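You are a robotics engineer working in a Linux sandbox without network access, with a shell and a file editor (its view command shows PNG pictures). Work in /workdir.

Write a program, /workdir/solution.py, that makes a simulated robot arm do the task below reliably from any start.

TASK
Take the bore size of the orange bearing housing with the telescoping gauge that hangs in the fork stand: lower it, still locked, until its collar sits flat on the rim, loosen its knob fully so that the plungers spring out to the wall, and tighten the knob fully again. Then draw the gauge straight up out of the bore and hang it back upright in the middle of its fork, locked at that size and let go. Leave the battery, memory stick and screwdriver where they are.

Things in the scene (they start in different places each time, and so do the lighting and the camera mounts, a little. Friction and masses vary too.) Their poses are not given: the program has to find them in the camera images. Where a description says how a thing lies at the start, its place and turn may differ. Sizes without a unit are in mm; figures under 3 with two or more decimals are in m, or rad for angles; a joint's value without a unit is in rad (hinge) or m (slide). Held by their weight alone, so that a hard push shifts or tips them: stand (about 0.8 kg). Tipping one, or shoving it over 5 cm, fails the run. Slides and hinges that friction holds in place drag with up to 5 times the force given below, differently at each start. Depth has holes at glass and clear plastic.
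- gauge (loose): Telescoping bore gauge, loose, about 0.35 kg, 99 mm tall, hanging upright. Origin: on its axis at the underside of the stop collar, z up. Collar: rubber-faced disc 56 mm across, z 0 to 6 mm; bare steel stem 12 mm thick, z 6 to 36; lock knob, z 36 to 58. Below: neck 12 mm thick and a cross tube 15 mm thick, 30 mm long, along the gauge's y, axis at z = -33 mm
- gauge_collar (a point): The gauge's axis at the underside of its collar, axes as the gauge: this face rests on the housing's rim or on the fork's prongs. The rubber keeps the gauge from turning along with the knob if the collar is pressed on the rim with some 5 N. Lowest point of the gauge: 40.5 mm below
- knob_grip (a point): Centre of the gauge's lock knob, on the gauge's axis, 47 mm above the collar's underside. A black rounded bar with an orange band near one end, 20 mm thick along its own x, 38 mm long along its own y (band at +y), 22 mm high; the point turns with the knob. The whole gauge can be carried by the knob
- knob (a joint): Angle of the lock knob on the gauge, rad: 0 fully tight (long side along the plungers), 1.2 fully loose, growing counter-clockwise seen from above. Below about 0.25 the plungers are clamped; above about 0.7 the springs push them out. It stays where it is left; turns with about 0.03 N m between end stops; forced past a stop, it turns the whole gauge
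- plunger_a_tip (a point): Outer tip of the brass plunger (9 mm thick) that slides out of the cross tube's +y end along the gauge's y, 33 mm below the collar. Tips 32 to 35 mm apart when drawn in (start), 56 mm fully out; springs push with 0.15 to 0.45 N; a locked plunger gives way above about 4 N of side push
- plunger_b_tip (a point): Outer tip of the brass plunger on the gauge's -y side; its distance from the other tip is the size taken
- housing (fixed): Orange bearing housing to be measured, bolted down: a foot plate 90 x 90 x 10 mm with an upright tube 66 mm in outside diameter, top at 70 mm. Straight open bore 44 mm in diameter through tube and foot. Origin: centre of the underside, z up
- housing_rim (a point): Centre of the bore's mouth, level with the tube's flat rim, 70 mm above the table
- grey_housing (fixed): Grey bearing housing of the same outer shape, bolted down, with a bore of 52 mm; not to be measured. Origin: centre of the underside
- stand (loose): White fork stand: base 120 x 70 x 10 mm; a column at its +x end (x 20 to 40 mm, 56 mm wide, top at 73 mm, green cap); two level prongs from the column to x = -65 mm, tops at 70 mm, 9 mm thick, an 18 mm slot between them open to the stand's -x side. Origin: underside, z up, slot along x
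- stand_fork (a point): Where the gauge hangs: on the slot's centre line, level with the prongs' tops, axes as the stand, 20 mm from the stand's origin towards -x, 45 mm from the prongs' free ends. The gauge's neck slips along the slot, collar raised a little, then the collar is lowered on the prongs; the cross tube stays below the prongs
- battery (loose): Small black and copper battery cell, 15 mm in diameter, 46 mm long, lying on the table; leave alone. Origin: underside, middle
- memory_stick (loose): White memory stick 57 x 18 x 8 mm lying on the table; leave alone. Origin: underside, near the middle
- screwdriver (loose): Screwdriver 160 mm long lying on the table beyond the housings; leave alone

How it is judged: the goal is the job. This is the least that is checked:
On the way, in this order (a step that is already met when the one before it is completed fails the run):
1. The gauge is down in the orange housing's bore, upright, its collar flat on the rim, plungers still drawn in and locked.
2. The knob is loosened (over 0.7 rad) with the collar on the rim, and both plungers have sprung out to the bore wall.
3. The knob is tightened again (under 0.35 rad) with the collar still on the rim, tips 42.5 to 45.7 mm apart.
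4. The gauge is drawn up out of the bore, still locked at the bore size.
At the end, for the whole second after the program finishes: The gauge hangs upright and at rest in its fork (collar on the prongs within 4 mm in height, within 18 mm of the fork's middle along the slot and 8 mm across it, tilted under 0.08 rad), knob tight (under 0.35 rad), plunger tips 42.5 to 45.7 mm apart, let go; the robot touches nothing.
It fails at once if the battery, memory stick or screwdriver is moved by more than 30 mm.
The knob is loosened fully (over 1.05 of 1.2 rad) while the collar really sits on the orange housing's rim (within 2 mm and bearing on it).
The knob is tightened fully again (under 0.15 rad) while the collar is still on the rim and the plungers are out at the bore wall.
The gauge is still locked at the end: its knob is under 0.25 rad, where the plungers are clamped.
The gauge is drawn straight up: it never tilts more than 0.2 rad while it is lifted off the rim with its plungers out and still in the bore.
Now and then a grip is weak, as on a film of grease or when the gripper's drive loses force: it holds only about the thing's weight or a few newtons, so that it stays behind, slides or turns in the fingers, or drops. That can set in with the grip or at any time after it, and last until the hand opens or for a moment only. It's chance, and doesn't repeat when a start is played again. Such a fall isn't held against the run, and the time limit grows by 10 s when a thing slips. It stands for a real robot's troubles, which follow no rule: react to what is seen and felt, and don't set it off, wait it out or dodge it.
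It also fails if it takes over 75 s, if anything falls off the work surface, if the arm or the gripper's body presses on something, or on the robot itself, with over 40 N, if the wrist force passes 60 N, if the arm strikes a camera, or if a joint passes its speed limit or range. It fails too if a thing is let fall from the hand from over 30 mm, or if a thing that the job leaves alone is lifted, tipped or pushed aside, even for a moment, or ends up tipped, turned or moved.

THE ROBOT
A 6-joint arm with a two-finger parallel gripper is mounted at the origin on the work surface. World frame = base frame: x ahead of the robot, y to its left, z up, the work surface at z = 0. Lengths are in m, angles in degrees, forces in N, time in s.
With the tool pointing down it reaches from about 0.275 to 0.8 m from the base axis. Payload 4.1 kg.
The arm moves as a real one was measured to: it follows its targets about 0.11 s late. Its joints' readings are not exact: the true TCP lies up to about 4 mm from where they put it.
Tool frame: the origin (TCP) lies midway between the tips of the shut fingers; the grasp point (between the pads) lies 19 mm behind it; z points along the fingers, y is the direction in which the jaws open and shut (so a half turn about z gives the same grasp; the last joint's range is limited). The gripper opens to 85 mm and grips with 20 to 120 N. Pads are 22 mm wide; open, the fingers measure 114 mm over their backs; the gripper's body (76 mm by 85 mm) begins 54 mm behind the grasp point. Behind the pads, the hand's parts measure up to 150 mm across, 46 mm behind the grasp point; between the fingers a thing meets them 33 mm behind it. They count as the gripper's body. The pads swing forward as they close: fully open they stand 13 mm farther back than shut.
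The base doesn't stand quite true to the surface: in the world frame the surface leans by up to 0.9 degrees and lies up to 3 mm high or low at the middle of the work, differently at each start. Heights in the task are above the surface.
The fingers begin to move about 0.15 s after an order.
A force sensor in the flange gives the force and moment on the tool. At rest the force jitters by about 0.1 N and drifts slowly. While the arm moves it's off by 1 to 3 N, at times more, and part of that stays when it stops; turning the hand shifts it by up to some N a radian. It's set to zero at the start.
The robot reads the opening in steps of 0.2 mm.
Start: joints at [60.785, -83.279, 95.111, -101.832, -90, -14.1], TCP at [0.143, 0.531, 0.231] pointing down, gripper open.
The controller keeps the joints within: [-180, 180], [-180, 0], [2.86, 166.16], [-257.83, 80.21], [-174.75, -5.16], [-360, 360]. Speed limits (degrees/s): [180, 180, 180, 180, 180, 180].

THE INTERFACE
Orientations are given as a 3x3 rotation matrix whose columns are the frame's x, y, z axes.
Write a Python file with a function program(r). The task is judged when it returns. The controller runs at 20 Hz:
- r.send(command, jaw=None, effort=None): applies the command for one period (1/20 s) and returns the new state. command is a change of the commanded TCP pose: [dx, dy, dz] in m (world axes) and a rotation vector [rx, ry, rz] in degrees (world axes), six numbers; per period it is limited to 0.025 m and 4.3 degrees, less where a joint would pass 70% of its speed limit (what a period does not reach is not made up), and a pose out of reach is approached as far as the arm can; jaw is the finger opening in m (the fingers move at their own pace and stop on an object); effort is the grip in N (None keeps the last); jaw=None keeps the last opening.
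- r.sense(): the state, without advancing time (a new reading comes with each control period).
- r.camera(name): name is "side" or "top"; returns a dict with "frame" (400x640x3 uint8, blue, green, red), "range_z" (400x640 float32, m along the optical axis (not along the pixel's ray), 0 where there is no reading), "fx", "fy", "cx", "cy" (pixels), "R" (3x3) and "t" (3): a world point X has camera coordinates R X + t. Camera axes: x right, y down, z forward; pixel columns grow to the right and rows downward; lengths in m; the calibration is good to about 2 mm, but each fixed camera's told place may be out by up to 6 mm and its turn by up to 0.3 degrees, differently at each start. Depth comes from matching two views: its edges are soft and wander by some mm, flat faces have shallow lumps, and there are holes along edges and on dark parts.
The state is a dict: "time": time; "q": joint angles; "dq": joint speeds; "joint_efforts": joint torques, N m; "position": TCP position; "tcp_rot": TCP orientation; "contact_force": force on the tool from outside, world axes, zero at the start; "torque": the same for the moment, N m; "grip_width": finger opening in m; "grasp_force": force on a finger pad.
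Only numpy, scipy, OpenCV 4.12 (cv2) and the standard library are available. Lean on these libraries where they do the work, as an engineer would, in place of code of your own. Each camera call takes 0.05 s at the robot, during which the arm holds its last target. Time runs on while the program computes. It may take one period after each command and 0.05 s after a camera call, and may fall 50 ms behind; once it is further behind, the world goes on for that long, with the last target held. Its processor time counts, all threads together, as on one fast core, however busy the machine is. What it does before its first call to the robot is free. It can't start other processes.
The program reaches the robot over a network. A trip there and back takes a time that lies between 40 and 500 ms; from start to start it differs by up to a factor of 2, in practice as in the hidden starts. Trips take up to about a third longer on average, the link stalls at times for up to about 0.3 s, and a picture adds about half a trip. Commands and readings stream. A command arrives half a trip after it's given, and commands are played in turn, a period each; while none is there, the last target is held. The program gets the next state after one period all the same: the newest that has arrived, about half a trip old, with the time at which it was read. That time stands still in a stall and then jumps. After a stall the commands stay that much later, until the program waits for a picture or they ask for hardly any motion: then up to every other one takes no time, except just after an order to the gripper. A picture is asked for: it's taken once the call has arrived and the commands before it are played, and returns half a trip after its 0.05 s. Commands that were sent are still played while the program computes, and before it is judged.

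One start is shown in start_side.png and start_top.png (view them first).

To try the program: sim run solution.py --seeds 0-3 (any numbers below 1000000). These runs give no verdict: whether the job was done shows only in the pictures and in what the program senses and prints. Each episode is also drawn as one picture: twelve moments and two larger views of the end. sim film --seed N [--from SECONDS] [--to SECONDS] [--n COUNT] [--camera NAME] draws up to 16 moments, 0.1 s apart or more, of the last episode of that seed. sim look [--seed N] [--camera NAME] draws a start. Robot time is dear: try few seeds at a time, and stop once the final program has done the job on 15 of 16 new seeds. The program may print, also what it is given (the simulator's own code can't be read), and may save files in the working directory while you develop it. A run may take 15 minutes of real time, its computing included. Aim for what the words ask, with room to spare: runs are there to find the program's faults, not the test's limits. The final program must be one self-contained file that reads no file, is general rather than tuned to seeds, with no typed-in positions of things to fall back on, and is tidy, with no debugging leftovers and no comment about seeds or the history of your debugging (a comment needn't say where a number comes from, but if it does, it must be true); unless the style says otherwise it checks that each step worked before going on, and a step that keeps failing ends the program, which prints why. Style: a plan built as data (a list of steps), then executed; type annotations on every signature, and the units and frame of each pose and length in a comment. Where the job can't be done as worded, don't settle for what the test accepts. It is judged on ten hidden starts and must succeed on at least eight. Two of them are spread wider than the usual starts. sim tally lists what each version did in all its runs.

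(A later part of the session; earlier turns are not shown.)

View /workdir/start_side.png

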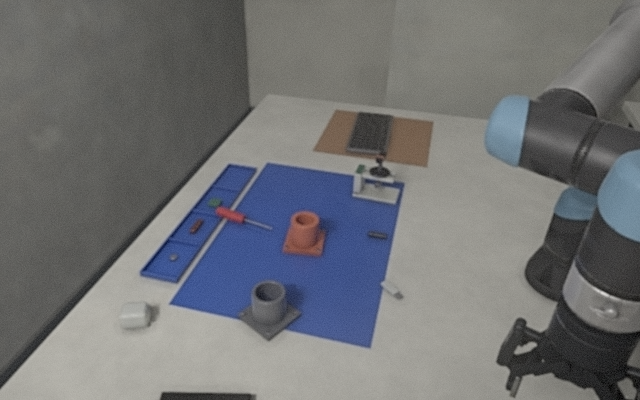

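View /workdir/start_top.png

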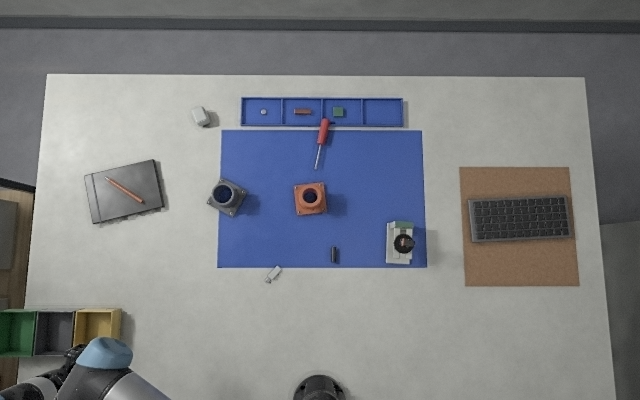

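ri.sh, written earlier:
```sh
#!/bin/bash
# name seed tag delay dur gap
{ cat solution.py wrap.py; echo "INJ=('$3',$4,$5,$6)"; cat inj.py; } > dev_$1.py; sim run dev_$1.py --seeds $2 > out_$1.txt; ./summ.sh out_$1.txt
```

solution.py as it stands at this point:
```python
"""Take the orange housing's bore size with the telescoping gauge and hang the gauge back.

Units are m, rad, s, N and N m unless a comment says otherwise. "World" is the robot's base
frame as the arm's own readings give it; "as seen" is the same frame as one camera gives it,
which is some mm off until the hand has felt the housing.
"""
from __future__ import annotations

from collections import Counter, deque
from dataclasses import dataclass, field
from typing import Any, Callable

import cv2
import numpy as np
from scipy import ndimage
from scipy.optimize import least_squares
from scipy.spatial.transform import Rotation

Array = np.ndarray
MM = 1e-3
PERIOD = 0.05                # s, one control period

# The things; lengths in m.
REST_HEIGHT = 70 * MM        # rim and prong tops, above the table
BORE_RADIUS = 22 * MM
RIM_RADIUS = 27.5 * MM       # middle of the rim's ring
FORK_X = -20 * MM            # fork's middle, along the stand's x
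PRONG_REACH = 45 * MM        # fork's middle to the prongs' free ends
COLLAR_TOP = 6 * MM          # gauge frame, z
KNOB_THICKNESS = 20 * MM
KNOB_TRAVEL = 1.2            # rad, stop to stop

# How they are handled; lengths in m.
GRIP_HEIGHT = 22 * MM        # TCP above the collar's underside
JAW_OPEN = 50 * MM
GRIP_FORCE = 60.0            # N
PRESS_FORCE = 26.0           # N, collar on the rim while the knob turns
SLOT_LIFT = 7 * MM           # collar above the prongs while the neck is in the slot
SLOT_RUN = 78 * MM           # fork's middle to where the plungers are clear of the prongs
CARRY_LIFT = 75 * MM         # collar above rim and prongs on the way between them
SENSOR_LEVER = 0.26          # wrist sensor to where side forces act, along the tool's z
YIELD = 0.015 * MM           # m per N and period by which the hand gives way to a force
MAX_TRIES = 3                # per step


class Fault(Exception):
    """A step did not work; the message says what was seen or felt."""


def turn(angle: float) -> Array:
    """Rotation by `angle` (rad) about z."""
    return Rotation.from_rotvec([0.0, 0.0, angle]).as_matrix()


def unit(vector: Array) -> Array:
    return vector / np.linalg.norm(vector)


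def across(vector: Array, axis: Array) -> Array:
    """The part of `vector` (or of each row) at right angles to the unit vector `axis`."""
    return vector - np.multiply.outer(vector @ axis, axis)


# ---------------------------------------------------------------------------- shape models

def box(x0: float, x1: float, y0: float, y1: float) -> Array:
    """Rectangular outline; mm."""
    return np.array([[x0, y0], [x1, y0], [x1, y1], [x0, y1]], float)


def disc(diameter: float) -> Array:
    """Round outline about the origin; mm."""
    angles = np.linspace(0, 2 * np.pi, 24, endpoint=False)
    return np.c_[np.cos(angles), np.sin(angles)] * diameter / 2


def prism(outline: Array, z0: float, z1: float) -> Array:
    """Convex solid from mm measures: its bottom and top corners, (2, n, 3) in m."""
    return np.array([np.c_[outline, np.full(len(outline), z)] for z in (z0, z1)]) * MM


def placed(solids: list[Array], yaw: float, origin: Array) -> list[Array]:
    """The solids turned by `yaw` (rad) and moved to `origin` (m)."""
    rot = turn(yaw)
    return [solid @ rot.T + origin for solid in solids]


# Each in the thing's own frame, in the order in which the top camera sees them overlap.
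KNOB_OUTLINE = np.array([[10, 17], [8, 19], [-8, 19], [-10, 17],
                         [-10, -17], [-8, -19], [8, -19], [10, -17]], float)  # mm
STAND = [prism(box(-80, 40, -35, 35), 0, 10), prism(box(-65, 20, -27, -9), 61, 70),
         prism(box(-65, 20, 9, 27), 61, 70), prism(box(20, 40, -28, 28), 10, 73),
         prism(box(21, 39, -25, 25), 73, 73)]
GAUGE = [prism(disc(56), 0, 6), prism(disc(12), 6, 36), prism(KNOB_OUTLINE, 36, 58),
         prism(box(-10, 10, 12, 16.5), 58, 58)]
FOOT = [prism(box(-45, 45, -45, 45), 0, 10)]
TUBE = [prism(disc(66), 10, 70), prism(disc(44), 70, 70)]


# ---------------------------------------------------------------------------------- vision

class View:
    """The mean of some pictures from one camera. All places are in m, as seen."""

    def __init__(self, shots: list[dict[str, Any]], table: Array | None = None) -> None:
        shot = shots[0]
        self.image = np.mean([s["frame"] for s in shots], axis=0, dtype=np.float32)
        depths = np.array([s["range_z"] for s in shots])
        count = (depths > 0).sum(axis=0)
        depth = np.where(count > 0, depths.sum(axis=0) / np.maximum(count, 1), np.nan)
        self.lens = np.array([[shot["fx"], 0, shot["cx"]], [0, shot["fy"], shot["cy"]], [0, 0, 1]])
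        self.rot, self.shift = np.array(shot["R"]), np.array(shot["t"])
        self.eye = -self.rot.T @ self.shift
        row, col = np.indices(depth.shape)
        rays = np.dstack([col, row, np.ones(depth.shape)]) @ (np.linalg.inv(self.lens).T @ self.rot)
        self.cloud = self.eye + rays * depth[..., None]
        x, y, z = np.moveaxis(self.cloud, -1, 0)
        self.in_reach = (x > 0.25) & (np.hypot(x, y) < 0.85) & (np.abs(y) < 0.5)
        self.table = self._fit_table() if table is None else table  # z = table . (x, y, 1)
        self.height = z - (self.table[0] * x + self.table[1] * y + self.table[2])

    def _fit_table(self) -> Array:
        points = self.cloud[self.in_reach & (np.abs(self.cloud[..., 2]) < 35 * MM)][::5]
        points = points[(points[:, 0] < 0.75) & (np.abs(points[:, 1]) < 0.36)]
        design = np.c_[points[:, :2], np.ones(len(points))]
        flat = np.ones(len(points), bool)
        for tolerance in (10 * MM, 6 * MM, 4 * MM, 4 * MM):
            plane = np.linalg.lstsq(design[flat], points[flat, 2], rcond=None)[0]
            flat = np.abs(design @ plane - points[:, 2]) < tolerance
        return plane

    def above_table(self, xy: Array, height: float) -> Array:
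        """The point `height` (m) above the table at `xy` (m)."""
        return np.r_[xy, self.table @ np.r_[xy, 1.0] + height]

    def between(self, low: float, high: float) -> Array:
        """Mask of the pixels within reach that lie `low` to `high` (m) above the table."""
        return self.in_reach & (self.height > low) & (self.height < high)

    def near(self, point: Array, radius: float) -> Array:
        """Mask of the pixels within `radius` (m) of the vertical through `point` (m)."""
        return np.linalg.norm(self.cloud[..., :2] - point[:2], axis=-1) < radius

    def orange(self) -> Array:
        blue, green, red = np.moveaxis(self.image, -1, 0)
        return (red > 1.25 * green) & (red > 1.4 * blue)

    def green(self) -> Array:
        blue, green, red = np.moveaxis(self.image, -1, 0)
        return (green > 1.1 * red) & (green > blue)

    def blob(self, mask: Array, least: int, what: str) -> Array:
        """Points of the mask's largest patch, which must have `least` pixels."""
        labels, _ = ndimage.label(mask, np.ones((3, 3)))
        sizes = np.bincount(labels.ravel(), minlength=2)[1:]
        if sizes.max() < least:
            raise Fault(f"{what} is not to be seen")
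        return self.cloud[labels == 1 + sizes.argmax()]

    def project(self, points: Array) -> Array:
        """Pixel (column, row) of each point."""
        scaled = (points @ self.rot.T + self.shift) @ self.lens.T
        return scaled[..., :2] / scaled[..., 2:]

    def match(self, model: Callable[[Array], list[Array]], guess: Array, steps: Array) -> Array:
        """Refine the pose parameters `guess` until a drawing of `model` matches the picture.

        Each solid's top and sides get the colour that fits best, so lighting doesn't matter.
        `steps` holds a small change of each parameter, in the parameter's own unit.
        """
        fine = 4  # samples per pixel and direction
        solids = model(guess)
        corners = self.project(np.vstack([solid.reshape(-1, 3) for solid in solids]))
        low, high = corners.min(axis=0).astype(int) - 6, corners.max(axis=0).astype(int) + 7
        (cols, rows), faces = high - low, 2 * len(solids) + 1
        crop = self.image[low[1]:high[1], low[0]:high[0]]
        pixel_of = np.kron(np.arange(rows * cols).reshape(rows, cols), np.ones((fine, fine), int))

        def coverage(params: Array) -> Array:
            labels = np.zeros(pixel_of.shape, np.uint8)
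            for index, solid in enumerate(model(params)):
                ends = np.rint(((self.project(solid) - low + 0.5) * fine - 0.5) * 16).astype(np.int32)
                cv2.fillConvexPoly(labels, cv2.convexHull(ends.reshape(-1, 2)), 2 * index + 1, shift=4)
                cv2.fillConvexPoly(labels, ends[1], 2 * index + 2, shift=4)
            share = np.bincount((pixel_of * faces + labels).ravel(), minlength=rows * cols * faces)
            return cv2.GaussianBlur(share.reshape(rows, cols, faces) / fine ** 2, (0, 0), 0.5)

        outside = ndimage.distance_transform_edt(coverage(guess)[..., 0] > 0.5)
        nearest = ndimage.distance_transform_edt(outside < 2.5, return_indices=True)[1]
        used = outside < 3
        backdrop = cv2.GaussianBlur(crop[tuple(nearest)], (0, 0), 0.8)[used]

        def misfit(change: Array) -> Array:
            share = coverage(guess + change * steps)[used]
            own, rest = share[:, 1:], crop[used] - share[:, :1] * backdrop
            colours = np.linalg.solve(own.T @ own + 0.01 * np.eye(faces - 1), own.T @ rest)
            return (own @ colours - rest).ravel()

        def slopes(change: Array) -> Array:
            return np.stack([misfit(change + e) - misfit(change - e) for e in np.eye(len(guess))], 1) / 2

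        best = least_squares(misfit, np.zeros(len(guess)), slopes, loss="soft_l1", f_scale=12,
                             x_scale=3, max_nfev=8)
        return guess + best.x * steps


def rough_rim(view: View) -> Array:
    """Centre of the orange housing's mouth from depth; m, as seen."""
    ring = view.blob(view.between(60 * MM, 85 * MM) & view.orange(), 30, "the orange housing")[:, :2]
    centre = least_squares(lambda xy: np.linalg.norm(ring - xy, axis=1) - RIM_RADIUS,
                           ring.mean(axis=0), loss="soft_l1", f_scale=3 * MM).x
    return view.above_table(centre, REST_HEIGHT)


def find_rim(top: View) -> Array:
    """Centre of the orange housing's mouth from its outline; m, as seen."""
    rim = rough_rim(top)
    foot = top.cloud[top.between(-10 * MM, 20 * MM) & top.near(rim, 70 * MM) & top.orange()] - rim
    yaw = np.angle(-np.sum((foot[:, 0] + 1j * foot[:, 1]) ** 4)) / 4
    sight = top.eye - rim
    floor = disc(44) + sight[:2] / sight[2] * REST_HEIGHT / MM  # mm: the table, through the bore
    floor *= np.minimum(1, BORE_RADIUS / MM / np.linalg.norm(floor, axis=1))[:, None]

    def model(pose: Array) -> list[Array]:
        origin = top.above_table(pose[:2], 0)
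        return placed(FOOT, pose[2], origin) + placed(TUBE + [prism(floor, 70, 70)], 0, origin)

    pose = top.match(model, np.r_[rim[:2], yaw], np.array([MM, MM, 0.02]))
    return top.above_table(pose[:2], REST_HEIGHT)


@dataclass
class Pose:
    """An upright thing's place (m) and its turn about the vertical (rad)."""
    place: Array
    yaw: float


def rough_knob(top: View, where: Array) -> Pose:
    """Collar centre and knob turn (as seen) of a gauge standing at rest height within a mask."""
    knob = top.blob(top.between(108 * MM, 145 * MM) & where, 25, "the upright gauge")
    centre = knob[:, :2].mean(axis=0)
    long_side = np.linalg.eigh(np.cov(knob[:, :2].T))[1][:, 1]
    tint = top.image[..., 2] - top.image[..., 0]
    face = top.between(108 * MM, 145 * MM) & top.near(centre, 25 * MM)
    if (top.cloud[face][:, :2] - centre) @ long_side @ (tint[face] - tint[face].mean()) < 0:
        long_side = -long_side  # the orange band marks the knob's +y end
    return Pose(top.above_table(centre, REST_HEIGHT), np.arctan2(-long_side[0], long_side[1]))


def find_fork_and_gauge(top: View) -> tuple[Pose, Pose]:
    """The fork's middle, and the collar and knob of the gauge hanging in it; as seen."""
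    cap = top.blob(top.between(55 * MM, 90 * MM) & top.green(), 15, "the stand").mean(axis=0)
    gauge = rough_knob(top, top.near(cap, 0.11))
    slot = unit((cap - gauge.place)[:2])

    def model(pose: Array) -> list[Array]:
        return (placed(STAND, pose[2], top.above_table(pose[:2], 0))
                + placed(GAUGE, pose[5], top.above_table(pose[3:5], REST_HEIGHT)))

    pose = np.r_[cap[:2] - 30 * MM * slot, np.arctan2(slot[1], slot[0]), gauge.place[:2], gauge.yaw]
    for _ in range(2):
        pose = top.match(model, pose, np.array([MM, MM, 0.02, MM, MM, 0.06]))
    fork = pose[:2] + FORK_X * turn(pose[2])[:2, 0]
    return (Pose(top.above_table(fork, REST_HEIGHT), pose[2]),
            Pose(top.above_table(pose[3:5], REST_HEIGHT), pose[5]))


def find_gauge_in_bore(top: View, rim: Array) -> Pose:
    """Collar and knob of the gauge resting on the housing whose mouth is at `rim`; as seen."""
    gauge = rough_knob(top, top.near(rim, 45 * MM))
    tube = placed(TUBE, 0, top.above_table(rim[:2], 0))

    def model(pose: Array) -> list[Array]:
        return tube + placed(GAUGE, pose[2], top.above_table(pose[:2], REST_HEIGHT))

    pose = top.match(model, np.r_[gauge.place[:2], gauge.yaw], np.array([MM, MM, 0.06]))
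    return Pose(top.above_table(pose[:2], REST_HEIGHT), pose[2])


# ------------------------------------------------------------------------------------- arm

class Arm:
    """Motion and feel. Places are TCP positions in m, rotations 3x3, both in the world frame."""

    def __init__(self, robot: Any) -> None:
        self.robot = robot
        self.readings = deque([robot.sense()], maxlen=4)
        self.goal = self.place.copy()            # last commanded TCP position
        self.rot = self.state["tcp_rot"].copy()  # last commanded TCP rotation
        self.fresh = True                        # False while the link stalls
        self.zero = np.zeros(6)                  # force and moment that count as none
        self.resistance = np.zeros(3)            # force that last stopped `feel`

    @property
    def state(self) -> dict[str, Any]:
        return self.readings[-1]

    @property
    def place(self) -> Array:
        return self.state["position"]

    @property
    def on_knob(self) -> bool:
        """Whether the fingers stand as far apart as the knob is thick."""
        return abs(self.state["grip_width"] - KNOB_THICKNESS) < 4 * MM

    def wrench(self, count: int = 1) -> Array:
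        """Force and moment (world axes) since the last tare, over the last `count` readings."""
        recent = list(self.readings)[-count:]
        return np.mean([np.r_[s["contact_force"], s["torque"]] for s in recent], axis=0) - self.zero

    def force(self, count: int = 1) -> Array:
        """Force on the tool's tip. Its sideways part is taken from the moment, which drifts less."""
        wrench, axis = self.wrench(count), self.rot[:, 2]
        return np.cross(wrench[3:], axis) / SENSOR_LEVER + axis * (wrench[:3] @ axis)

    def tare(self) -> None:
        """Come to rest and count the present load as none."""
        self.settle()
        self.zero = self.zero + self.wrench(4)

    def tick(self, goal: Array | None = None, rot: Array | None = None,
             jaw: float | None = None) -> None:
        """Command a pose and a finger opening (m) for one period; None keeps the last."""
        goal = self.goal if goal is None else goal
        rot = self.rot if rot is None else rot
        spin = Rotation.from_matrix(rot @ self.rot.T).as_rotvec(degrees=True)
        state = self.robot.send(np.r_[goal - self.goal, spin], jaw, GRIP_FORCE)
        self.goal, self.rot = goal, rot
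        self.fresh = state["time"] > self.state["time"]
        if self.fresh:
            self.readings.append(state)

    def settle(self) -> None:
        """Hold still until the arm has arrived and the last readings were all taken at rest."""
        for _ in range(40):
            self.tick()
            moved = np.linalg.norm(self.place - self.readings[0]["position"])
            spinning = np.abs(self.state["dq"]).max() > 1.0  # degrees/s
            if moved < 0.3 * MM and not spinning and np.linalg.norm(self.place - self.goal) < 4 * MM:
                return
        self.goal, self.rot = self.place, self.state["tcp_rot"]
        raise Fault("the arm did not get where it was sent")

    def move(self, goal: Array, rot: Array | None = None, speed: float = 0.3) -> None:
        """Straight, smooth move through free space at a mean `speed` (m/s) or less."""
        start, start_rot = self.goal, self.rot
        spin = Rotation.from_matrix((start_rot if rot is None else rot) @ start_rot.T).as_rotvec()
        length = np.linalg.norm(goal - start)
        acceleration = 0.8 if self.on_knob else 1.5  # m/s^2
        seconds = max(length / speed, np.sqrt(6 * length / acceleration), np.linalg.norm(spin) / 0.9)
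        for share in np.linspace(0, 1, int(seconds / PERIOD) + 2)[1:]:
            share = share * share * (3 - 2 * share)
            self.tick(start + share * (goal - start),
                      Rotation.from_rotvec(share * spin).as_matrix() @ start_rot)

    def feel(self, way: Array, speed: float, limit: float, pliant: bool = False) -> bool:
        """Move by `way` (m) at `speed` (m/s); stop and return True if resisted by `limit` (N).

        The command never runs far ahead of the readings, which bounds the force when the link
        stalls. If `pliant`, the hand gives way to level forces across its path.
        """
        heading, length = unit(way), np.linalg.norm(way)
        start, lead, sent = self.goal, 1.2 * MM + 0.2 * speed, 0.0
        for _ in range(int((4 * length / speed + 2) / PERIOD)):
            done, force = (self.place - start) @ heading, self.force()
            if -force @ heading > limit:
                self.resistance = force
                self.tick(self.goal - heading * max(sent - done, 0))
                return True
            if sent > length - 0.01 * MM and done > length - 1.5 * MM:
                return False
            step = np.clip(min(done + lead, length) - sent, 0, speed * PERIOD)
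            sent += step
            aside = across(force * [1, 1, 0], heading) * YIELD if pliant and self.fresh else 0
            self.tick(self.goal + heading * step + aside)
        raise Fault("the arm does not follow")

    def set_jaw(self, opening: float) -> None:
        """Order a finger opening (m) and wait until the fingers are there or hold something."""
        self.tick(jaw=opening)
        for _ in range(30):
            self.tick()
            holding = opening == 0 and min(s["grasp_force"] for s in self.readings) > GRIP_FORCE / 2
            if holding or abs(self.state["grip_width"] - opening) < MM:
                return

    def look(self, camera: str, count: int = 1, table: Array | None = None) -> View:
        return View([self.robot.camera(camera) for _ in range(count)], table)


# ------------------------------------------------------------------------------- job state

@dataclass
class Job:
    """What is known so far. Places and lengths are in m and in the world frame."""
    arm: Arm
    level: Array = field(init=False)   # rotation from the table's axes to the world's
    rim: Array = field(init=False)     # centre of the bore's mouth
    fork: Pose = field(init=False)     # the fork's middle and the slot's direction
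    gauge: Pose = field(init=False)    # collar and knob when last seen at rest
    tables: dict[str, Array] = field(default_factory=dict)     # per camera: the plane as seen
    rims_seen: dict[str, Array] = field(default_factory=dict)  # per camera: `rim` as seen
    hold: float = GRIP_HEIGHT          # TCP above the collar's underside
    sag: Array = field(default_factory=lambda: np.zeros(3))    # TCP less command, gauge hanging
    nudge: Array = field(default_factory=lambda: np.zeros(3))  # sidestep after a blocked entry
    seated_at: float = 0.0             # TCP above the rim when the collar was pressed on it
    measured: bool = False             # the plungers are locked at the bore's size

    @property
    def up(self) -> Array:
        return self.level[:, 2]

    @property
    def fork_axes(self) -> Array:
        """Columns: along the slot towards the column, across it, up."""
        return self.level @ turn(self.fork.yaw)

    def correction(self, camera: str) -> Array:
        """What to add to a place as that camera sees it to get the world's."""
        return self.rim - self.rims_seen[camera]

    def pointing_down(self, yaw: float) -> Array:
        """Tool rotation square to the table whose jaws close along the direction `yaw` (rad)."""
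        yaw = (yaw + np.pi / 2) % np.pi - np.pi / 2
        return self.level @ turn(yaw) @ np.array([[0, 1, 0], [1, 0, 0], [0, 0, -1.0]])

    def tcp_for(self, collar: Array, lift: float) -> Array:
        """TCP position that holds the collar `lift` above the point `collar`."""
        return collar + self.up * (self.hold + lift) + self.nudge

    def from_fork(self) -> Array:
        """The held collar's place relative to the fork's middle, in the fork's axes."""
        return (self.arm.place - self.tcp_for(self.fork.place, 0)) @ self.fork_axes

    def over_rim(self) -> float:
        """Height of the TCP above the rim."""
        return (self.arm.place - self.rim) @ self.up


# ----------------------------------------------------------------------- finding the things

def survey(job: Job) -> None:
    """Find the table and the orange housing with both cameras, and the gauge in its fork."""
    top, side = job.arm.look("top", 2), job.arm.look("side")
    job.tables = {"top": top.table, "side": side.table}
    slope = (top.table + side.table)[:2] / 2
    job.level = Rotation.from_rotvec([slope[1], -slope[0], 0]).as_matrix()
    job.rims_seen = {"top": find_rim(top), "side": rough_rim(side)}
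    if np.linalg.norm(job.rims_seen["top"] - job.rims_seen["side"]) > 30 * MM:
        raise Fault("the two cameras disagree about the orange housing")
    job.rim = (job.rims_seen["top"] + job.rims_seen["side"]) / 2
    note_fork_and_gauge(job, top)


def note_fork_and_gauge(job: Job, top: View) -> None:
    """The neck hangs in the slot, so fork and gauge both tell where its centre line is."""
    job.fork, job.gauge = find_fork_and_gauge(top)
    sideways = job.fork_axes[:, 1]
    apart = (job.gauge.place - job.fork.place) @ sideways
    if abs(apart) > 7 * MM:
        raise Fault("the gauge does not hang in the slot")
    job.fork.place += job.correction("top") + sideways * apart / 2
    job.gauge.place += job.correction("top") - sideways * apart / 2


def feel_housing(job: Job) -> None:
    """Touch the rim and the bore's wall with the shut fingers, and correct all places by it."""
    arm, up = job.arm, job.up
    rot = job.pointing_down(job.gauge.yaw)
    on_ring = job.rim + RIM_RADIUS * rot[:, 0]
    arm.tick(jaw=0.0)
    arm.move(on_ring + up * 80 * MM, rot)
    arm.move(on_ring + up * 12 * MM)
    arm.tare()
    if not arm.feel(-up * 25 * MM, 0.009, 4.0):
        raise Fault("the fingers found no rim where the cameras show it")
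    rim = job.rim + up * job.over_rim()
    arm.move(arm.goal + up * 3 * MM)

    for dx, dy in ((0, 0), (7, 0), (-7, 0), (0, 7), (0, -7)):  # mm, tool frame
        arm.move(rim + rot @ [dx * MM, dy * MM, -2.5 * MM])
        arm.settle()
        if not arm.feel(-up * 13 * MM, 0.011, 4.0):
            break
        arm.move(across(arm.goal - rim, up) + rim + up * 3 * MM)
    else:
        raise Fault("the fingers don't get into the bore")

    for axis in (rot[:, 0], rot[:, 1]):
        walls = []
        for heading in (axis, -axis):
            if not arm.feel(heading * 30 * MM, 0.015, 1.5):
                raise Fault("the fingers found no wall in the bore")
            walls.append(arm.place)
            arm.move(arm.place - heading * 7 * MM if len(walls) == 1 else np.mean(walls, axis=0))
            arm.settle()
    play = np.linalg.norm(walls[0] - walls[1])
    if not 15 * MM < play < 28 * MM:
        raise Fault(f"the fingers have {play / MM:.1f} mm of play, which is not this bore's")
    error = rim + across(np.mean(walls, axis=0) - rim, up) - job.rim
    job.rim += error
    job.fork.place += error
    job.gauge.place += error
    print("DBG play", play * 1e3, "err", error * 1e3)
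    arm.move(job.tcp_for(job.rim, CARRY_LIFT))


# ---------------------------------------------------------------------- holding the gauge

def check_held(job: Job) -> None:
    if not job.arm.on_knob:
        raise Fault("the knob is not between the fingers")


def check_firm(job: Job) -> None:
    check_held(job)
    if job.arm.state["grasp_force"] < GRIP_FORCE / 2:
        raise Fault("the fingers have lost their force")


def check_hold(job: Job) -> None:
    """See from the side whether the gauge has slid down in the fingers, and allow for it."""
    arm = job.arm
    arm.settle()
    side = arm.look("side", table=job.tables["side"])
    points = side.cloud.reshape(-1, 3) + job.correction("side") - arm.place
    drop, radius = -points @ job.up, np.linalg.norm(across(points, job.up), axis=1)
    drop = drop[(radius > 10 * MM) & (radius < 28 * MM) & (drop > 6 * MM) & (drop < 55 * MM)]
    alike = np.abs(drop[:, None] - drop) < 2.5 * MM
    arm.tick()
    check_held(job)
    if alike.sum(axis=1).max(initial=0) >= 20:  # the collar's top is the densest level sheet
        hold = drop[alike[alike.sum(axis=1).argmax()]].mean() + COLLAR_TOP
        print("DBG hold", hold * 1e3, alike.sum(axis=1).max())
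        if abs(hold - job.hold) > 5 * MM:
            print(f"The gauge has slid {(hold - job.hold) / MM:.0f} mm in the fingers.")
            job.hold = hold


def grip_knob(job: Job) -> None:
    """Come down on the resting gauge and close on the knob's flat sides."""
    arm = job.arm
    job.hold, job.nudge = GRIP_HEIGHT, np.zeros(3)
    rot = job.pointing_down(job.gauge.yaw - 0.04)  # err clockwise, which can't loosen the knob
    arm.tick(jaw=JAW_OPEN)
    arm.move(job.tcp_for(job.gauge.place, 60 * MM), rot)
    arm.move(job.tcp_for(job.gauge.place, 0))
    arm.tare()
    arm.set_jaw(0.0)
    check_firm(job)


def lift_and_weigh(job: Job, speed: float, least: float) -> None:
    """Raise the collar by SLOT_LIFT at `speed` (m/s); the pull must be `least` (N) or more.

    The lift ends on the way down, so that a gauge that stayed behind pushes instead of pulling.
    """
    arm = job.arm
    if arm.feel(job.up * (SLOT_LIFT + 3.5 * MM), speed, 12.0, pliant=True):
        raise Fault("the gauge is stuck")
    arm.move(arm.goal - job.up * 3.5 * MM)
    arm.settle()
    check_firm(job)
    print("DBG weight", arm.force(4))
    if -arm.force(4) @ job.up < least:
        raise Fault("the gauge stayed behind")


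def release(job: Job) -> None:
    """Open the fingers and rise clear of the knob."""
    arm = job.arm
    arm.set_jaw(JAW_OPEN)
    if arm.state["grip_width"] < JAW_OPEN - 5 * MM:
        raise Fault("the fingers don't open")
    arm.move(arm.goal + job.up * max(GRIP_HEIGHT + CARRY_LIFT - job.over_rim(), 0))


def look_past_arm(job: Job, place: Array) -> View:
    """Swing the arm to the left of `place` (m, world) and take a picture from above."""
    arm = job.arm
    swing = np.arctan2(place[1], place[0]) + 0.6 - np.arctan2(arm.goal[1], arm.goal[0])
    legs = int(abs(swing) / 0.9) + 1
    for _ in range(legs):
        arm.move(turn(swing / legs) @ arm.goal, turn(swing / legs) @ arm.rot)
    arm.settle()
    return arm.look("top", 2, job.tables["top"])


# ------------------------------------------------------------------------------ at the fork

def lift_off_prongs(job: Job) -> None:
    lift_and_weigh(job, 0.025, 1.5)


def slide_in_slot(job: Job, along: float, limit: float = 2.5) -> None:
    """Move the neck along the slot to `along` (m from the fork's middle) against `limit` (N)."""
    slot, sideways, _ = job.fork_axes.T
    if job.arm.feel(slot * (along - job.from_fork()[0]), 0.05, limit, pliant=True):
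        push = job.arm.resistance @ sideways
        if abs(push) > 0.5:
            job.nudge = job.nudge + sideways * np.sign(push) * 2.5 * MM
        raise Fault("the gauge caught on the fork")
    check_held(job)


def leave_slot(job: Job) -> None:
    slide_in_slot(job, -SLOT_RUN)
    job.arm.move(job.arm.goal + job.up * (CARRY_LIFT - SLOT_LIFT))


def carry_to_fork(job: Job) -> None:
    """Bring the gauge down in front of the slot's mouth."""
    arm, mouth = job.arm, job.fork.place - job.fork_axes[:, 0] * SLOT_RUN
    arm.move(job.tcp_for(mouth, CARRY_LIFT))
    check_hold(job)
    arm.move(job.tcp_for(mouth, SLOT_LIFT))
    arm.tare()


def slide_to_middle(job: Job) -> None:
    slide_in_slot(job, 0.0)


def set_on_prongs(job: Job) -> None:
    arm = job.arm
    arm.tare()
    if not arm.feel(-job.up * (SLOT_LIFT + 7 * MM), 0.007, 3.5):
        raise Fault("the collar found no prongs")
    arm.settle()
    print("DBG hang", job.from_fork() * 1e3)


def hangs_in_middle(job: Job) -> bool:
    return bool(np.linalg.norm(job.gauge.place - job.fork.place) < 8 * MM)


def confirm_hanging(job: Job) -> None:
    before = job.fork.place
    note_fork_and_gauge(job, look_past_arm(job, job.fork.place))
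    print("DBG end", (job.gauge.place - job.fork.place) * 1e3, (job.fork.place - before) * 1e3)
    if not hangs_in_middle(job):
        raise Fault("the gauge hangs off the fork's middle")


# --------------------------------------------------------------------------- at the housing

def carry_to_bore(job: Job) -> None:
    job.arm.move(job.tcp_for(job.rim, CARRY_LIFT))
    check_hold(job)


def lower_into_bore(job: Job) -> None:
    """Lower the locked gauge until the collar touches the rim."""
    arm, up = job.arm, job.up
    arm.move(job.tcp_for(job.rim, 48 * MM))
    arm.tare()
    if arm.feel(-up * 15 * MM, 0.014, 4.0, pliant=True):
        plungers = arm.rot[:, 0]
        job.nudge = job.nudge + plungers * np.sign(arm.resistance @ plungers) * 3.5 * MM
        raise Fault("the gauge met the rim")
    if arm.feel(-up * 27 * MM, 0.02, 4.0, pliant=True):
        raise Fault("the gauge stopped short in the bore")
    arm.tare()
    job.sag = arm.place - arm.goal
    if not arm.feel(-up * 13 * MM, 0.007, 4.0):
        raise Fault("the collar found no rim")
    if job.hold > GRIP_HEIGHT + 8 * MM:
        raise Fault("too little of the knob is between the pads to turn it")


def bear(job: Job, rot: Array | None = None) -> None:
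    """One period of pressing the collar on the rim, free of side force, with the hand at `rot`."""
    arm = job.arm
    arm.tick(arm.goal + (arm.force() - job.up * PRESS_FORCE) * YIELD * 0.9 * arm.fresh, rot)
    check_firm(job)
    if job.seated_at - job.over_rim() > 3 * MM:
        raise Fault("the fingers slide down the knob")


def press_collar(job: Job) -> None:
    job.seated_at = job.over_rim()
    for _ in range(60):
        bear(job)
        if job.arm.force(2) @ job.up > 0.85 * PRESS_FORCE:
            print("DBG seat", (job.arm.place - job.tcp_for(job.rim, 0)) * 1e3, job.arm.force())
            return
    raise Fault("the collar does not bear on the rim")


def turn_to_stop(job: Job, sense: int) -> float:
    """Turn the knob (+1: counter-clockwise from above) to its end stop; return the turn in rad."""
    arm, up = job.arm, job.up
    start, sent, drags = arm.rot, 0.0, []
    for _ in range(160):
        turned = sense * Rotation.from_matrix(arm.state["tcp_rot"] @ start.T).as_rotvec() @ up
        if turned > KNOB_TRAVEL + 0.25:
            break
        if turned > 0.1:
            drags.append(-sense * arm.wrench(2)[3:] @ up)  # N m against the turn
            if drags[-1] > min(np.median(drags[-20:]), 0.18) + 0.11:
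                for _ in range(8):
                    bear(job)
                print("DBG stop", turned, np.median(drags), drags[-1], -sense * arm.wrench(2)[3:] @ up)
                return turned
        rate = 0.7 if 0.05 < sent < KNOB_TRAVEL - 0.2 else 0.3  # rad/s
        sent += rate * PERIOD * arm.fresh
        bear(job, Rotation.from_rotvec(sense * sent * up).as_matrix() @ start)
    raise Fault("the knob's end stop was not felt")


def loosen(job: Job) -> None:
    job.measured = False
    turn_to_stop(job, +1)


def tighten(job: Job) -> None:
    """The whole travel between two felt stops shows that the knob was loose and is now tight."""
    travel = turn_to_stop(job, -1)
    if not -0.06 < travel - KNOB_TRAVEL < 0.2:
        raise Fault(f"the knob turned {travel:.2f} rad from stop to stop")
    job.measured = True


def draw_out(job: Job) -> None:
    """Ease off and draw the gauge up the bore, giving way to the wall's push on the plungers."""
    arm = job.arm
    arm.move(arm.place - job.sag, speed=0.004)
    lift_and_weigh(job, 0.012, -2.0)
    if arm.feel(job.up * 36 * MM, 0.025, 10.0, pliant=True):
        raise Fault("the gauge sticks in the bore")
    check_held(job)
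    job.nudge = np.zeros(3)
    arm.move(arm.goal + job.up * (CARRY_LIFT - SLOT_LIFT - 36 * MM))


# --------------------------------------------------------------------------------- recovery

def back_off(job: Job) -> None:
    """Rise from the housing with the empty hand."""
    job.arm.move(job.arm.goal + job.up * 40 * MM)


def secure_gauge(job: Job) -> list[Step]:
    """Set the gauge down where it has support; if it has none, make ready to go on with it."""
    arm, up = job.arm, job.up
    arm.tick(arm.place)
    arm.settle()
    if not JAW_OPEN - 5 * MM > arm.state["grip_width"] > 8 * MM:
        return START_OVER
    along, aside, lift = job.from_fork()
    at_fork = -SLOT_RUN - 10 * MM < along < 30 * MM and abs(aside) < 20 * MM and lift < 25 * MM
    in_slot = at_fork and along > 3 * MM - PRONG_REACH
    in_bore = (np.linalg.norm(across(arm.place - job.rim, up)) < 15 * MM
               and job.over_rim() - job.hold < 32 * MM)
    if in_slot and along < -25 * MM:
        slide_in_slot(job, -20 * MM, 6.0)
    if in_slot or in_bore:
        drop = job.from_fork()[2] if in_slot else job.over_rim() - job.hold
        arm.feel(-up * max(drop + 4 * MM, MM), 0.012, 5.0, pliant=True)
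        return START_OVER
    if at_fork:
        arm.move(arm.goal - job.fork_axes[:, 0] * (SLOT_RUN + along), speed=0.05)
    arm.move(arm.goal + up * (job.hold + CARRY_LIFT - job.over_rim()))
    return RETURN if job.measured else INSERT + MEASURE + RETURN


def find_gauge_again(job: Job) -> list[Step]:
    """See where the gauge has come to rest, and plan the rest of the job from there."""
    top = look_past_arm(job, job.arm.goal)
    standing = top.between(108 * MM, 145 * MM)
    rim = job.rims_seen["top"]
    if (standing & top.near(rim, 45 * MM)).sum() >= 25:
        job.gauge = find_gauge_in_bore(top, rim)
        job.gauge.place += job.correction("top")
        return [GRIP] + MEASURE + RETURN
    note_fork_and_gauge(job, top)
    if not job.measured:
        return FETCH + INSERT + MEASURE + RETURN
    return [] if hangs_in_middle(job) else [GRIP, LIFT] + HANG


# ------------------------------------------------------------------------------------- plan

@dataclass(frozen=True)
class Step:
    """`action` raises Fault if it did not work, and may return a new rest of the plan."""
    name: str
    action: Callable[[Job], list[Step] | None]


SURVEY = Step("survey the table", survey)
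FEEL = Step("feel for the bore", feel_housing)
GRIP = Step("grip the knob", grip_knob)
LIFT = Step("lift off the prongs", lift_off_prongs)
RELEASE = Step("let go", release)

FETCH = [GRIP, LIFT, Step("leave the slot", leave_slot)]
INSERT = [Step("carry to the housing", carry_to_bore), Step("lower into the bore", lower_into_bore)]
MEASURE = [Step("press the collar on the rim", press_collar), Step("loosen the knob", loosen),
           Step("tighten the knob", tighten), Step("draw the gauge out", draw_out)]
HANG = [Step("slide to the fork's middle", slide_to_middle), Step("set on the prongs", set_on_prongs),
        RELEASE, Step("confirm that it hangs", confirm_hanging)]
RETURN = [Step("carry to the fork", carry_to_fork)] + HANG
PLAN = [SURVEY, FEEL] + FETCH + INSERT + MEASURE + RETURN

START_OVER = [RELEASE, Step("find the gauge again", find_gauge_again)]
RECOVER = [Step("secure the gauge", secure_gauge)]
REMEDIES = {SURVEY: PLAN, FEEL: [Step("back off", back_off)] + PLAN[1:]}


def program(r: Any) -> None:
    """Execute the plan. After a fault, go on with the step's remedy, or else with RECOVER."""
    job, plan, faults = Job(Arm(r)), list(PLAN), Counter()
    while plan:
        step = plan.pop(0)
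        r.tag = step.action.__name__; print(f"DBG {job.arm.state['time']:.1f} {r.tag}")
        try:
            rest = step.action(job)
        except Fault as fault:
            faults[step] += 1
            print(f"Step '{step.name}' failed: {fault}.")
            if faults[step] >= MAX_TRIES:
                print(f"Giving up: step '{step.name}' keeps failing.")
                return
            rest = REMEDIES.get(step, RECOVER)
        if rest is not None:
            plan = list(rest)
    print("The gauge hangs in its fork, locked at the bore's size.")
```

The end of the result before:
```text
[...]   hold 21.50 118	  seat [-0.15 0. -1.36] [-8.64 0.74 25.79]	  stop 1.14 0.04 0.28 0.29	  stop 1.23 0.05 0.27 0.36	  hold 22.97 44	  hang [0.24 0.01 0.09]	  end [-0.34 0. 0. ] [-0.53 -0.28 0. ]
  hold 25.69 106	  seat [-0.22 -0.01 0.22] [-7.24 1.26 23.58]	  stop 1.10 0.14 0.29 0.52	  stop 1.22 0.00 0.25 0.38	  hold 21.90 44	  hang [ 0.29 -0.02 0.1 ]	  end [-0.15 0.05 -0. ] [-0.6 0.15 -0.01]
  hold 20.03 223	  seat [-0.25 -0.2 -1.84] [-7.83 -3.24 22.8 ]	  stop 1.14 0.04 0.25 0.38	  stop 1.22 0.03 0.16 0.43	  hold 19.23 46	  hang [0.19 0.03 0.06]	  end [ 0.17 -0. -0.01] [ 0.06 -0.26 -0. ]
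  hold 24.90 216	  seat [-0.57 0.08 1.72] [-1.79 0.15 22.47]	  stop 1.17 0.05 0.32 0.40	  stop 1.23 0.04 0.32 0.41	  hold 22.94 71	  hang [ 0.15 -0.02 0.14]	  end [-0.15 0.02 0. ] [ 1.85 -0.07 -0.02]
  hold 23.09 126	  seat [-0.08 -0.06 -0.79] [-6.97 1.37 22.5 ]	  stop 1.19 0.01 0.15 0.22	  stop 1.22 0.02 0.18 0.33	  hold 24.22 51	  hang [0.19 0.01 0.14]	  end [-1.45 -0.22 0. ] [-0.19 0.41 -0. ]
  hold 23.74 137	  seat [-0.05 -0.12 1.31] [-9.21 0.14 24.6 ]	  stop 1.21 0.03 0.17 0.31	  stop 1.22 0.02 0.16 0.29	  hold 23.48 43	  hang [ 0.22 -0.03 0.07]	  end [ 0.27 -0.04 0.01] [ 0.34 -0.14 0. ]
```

```bash
cd /workdir; python3 - <<'E'
s=open('solution.py').read()
def rep(a,b):
    global s
    assert s.count(a)==1,(a,s.count(a)); s=s.replace(a,b)
rep("SLOT_RUN = 78","SLOT_RUN = 75")
rep("KNOB_TRAVEL = 1.2 ","GAUGE_WEIGHT = 3.4           # N\nKNOB_TRAVEL = 1.2 ")
rep("        if abs(hold - job.hold) > 5 * MM:","        if hold - job.hold > 5.5 * MM:")
rep('''def lift_and_weigh(job: Job, speed: float, least: float) -> None:
    """Raise the collar by SLOT_LIFT at `speed` (m/s); the pull must be `least` (N) or more.
''','''def lift_and_weigh(job: Job, speed: float) -> None:
    """Raise the collar by SLOT_LIFT at `speed` (m/s) and feel that the hand bears the gauge.
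''')
rep("    if -arm.force(4) @ job.up < least:","    if job.tared_weight - arm.force(4) @ job.up < 0.45 * GAUGE_WEIGHT:")
rep("lift_and_weigh(job, 0.025, 1.5)","lift_and_weigh(job, 0.025)")
rep("lift_and_weigh(job, 0.012, -2.0)","lift_and_weigh(job, 0.012)")
rep("    job.sag = arm.place - arm.goal\n","    job.tared_weight, job.sag = GAUGE_WEIGHT, arm.place - arm.goal\n")
rep("    arm.tare()\n    arm.set_jaw(0.0)","    arm.tare()\n    job.tared_weight = 0.0\n    arm.set_jaw(0.0)")
rep("    seated_at: float","    tared_weight: float = 0.0          # N of the gauge's weight that the tare hides\n    seated_at: float")
rep("    sag: Array = field(default_factory=lambda: np.zeros(3))    #","    sag: Array = field(default_factory=no_shift)    #")
rep("    nudge: Array = field(default_factory=lambda: np.zeros(3))  #","    nudge: Array = field(default_factory=no_shift)  #")
rep("job.hold, job.nudge = GRIP_HEIGHT, np.zeros(3)","job.hold, job.nudge = GRIP_HEIGHT, no_shift()")
rep("    job.nudge = np.zeros(3)","    job.nudge = no_shift()")
rep("def unit(","def no_shift() -> Array:\n    return np.zeros(3)\n\n\ndef bearing(place: Array) -> float:\n    \"\"\"Direction (rad) of a place or vector in the x-y plane.\"\"\"\n    return np.arctan2(place[1], place[0])\n\n\ndef unit(")
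rep("np.arctan2(place[1], place[0]) + 0.6 - np.arctan2(arm.goal[1], arm.goal[0])","bearing(place) + 0.6 - bearing(arm.goal)")
rep("np.arctan2(slot[1], slot[0])","bearing(slot)")
rep("np.arctan2(-long_side[0], long_side[1]))","bearing(long_side) - np.pi / 2)")
rep('''    centre = least_squares(lambda xy: np.linalg.norm(ring - xy, axis=1) - RIM_RADIUS,
                           ring.mean(axis=0), loss="soft_l1", f_scale=3 * MM).x
''','''
    def off_ring(xy: Array) -> Array:
        return np.linalg.norm(ring - xy, axis=1) - RIM_RADIUS

    centre = least_squares(off_ring, ring.mean(axis=0), loss="soft_l1", f_scale=3 * MM).x
''')
rep('''    top = look_past_arm(job, job.arm.goal)
    standing = top.between(108 * MM, 145 * MM)
    rim = job.rims_seen["top"]
    if (standing & top.near(rim, 45 * MM)).sum() >= 25:
''','''    at_fork = np.linalg.norm((job.arm.place - job.fork.place)[:2]) < SLOT_RUN + 20 * MM
    top = look_past_arm(job, job.fork.place if at_fork else job.rim)
    knob_high = top.between(*KNOB_BAND)
    rim, fork = job.rims_seen["top"], job.fork.place - job.correction("top")  # m, as seen
    if (knob_high & top.near(rim, 45 * MM)).sum() >= KNOB_PIXELS:
''')
rep('''    note_fork_and_gauge(job, top)
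    if not job.measured:''','''    if (knob_high & top.near(fork, 70 * MM)).sum() < KNOB_PIXELS:
        raise Fault("the gauge is upright neither in the bore nor in the fork, "
                    "and this program can't right a fallen gauge")
    note_fork_and_gauge(job, top)
    if not job.measured:''')
rep("top.blob(top.between(108 * MM, 145 * MM) & where, 25,","top.blob(top.between(*KNOB_BAND) & where, KNOB_PIXELS,")
rep("face = top.between(108 * MM, 145 * MM)","face = top.between(*KNOB_BAND)")
rep("\n# How they are handled","KNOB_BAND = (108 * MM, 145 * MM)  # heights above the table that hold a resting gauge's knob\nKNOB_PIXELS = 25             # least size of the knob in the top picture\n\n# How they are handled")
rep("    slide_in_slot(job, -SLOT_RUN)","    slide_in_slot(job, -SLOT_RUN, 1.5)")
rep("    slide_in_slot(job, 0.0)","    slide_in_slot(job, 0.0, 2.5)")
rep("limit: float = 2.5)","limit: float)")
open('solution.py','w').write(s)
E
cat > t7.py <<'E'
import solution as S,pickle,glob,numpy as np
MM=1e-3; o=[]
for f in sorted(glob.glob('data/[gr]*.pkl')):
    d=pickle.load(open(f,'rb'))
    t,sd=(d['top'],d['side'][:1]) if 'top' in d else ([p[2] for p in d['pics'][:2]],[d['pics'][2][2]])
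    top,side=S.View(t),S.View(sd)
    m=top.between(55*MM,90*MM)&top.green(); cap=top.blob(m,1,''); 
    from scipy import ndimage
    lab,_=ndimage.label(m,np.ones((3,3))); sz=np.sort(np.bincount(lab.ravel(),minlength=3)[1:]); c=np.median(top.image[lab==1+np.bincount(lab.ravel())[1:].argmax()],0)
    g=S.rough_knob(top,top.near(cap.mean(0),.11)); 
    r=[len(cap),sz[-2],c[1]/c[2],c[1]/c[0],len(top.blob(top.between(*S.KNOB_BAND),1,''))if 0 else (top.between(*S.KNOB_BAND)&top.near(g.place,.04)).sum(),len(top.blob(top.between(.06,.085)&top.orange(),1,'')),len(side.blob(side.between(.06,.085)&side.orange(),1,'')),np.degrees((g.yaw+np.pi)%(2*np.pi)-np.pi)]
    if 'log' in d:
        L=[l for l in d['log'] if l['tag']=='leave_slot'][:30]; L2=[l for l in d['log'] if l['tag']=='slide_to_middle']
        f_=lambda L:np.ptp([l['torque'][:2] for l in L],axis=0).max()/.26 if L else 0
        r+=[f_(L),f_(L2)]
    else: r+=[0,0]
    o.append(r)
np.set_printoptions(precision=2,suppress=True,linewidth=200)
print('cap px, 2nd blob, g/r, g/b, knob px, ring top, ring side, yaw, side force out, in'); print(np.min(o,0)); print(np.median(o,0)); print(np.max(o,0))
E
OMP_NUM_THREADS=1 python3 t7.py
F='grep -vE "printed|^$|1 run|weight"'
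(./ri.sh F 13 leave_slot 1 999 0.0203; ./ri.sh G 14 carry_to_bore 18 1 0.0203; ./ri.sh H 15 slide_to_middle 20 999 0.0203; ./ri.sh I 16 carry_to_fork 15 1 0.0203) | grep -vE "printed|^$|1 run"
```

```text
cap px, 2nd blob, g/r, g/b, knob px, ring top, ring side, yaw, side force out, in
[ 54.     0.     1.19   1.04  74.   120.   197.   -40.89   0.     0.  ]
[ 74.5    0.     1.25   1.1   83.   152.   319.    -8.13   0.     0.  ]
[103.     2.     1.28   1.14 106.   184.   542.    34.88   1.79   1.84]
seed 13: ran (59.86 s, 0.47 s of it while the program computed)
      peaks (forces smoothed over 0.04 s; joint_speed as a share of its limit): {'wrist_N': 22.68, 'joint_speed': 0.27}
      LOG data/r116558.pkl
 survey@0.0 feel_housing@0.0
      play 17.77 err [-0.3  -2.71 -1.45] grip_knob@14.9 lift_off_prongs@17.6
      weight [-0.01  0.01 -4.19] leave_slot@18.7
      inject
      Step 'leave the slot' failed: the gauge caught on the fork. secure_gauge@19.2 release@20.6 find_gauge_again@21.6 grip_knob@23.4 lift_off_prongs@26.7
      weight [-0.1  -0.07 -3.5 ] leave_slot@27.9 carry_to_bore@30.0
      hold 23.99 111 lower_into_bore@32.1 press_collar@37.0
      seat [-0.34 -0.03 -0.36] [-2.32  0.07 22.19] loosen@38.0
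      stop 1.21 0.00 0.17 0.34 tighten@41.0
      stop 1.23 0.04 0.20 0.39 draw_out@43.9
      weight [ 0.16  0.16 -0.29] carry_to_fork@48.6
      hold 21.74 53 slide_to_middle@51.9 set_on_prongs@53.8
      hang [ 0.26 -0.01  0.14] release@55.2 confirm_hanging@56.2
      end [ 0.04 -0.01 -0.  ] [-0.21  0.08  0.  ]
      The gauge hangs in its fork, locked at the bore's size.
seed 14: ran (47.81 s, 0.35 s of it while the program computed)
      peaks (forces smoothed over 0.04 s; joint_speed as a share of its limit): {'wrist_N': 37.58, 'joint_speed': 0.5}
      LOG data/r2227817.pkl
 survey@0.0 feel_housing@0.0
      play 17.24 err [-1.64 -5.63 -1.94] grip_knob@13.8 lift_off_prongs@16.2
      weight [ 0.06 -0.03 -4.82] leave_slot@17.4 carry_to_bore@19.9
      inject
      hold 23.69 103 lower_into_bore@21.8 press_collar@26.6
      seat [-0.1   0.06 -0.14] [-11.97   3.9   23.32] loosen@26.7
      stop 1.21 0.01 0.19 0.35 tighten@29.6
      stop 1.23 0.05 0.22 0.39 draw_out@32.5
      weight [ 0.01 -0.38  0.57] carry_to_fork@36.9
      hold 22.25 61 slide_to_middle@39.8 set_on_prongs@41.7
      hang [ 0.28 -0.12  0.14] release@43.3 confirm_hanging@44.3
      end [-0.42 -0.11 -0.  ] [-0.   -0.03  0.  ]
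      The gauge hangs in its fork, locked at the bore's size.
seed 15: ran (49.13 s, 0.33 s of it while the program computed)
      peaks (forces smoothed over 0.04 s; joint_speed as a share of its limit): {'wrist_N': 31.7, 'joint_speed': 0.32}
      LOG data/r4129700.pkl
 survey@0.0 feel_housing@0.0
      play 17.72 err [ 2.65 -6.26 -2.85] grip_knob@14.2 lift_off_prongs@16.9
      weight [ 0.05  0.04 -2.73] leave_slot@18.1 carry_to_bore@20.6
      hold 22.97 117 lower_into_bore@22.8 press_collar@27.7
      seat [-0.16 -0.04 -0.74] [-7.66  0.48 23.76] loosen@28.2
      stop 1.09 0.03 0.15 0.28 tighten@30.7
      stop 1.23 0.07 0.27 0.36 draw_out@33.6
      weight [0.03 0.29 0.23] carry_to_fork@38.0
      hold 24.70 65 slide_to_middle@41.3
      inject set_on_prongs@43.1
      hang [ 0.29 -0.04 -0.  ] release@44.7 confirm_hanging@45.7
      end [-0.71  0.24 -0.  ] [ 0.24 -0.12 -0.  ]
      The gauge hangs in its fork, locked at the bore's size.
seed 16: ran (48.93 s, 0.37 s of it while the program computed)
      peaks (forces smoothed over 0.04 s; joint_speed as a share of its limit): {'wrist_N': 36.63, 'joint_speed': 0.46}
      LOG data/r6111742.pkl
 survey@0.0 feel_housing@0.0
      play 17.47 err [-1.76  1.84 -2.23] grip_knob@14.3 lift_off_prongs@17.0
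      weight [-0.06 -0.05 -3.6 ] leave_slot@18.2 carry_to_bore@20.7
      hold 22.28 162 lower_into_bore@22.8 press_collar@27.5
      seat [-0.12  0.03 -0.3 ] [-9.84  0.48 27.61] loosen@28.0
      stop 1.19 0.04 0.20 0.30 tighten@30.8
      stop 1.22 0.02 0.14 0.32 draw_out@33.6
      weight [-0.29  0.19  0.47] carry_to_fork@37.9
      inject
      hold 22.34 87 slide_to_middle@41.1 set_on_prongs@42.8
      hang [0.26 0.03 0.33] release@44.3 confirm_hanging@45.3
      end [-0.9   0.11 -0.  ] [-1.17  0.07 -0.  ]
      The gauge hangs in its fork, locked at the bore's size.
```

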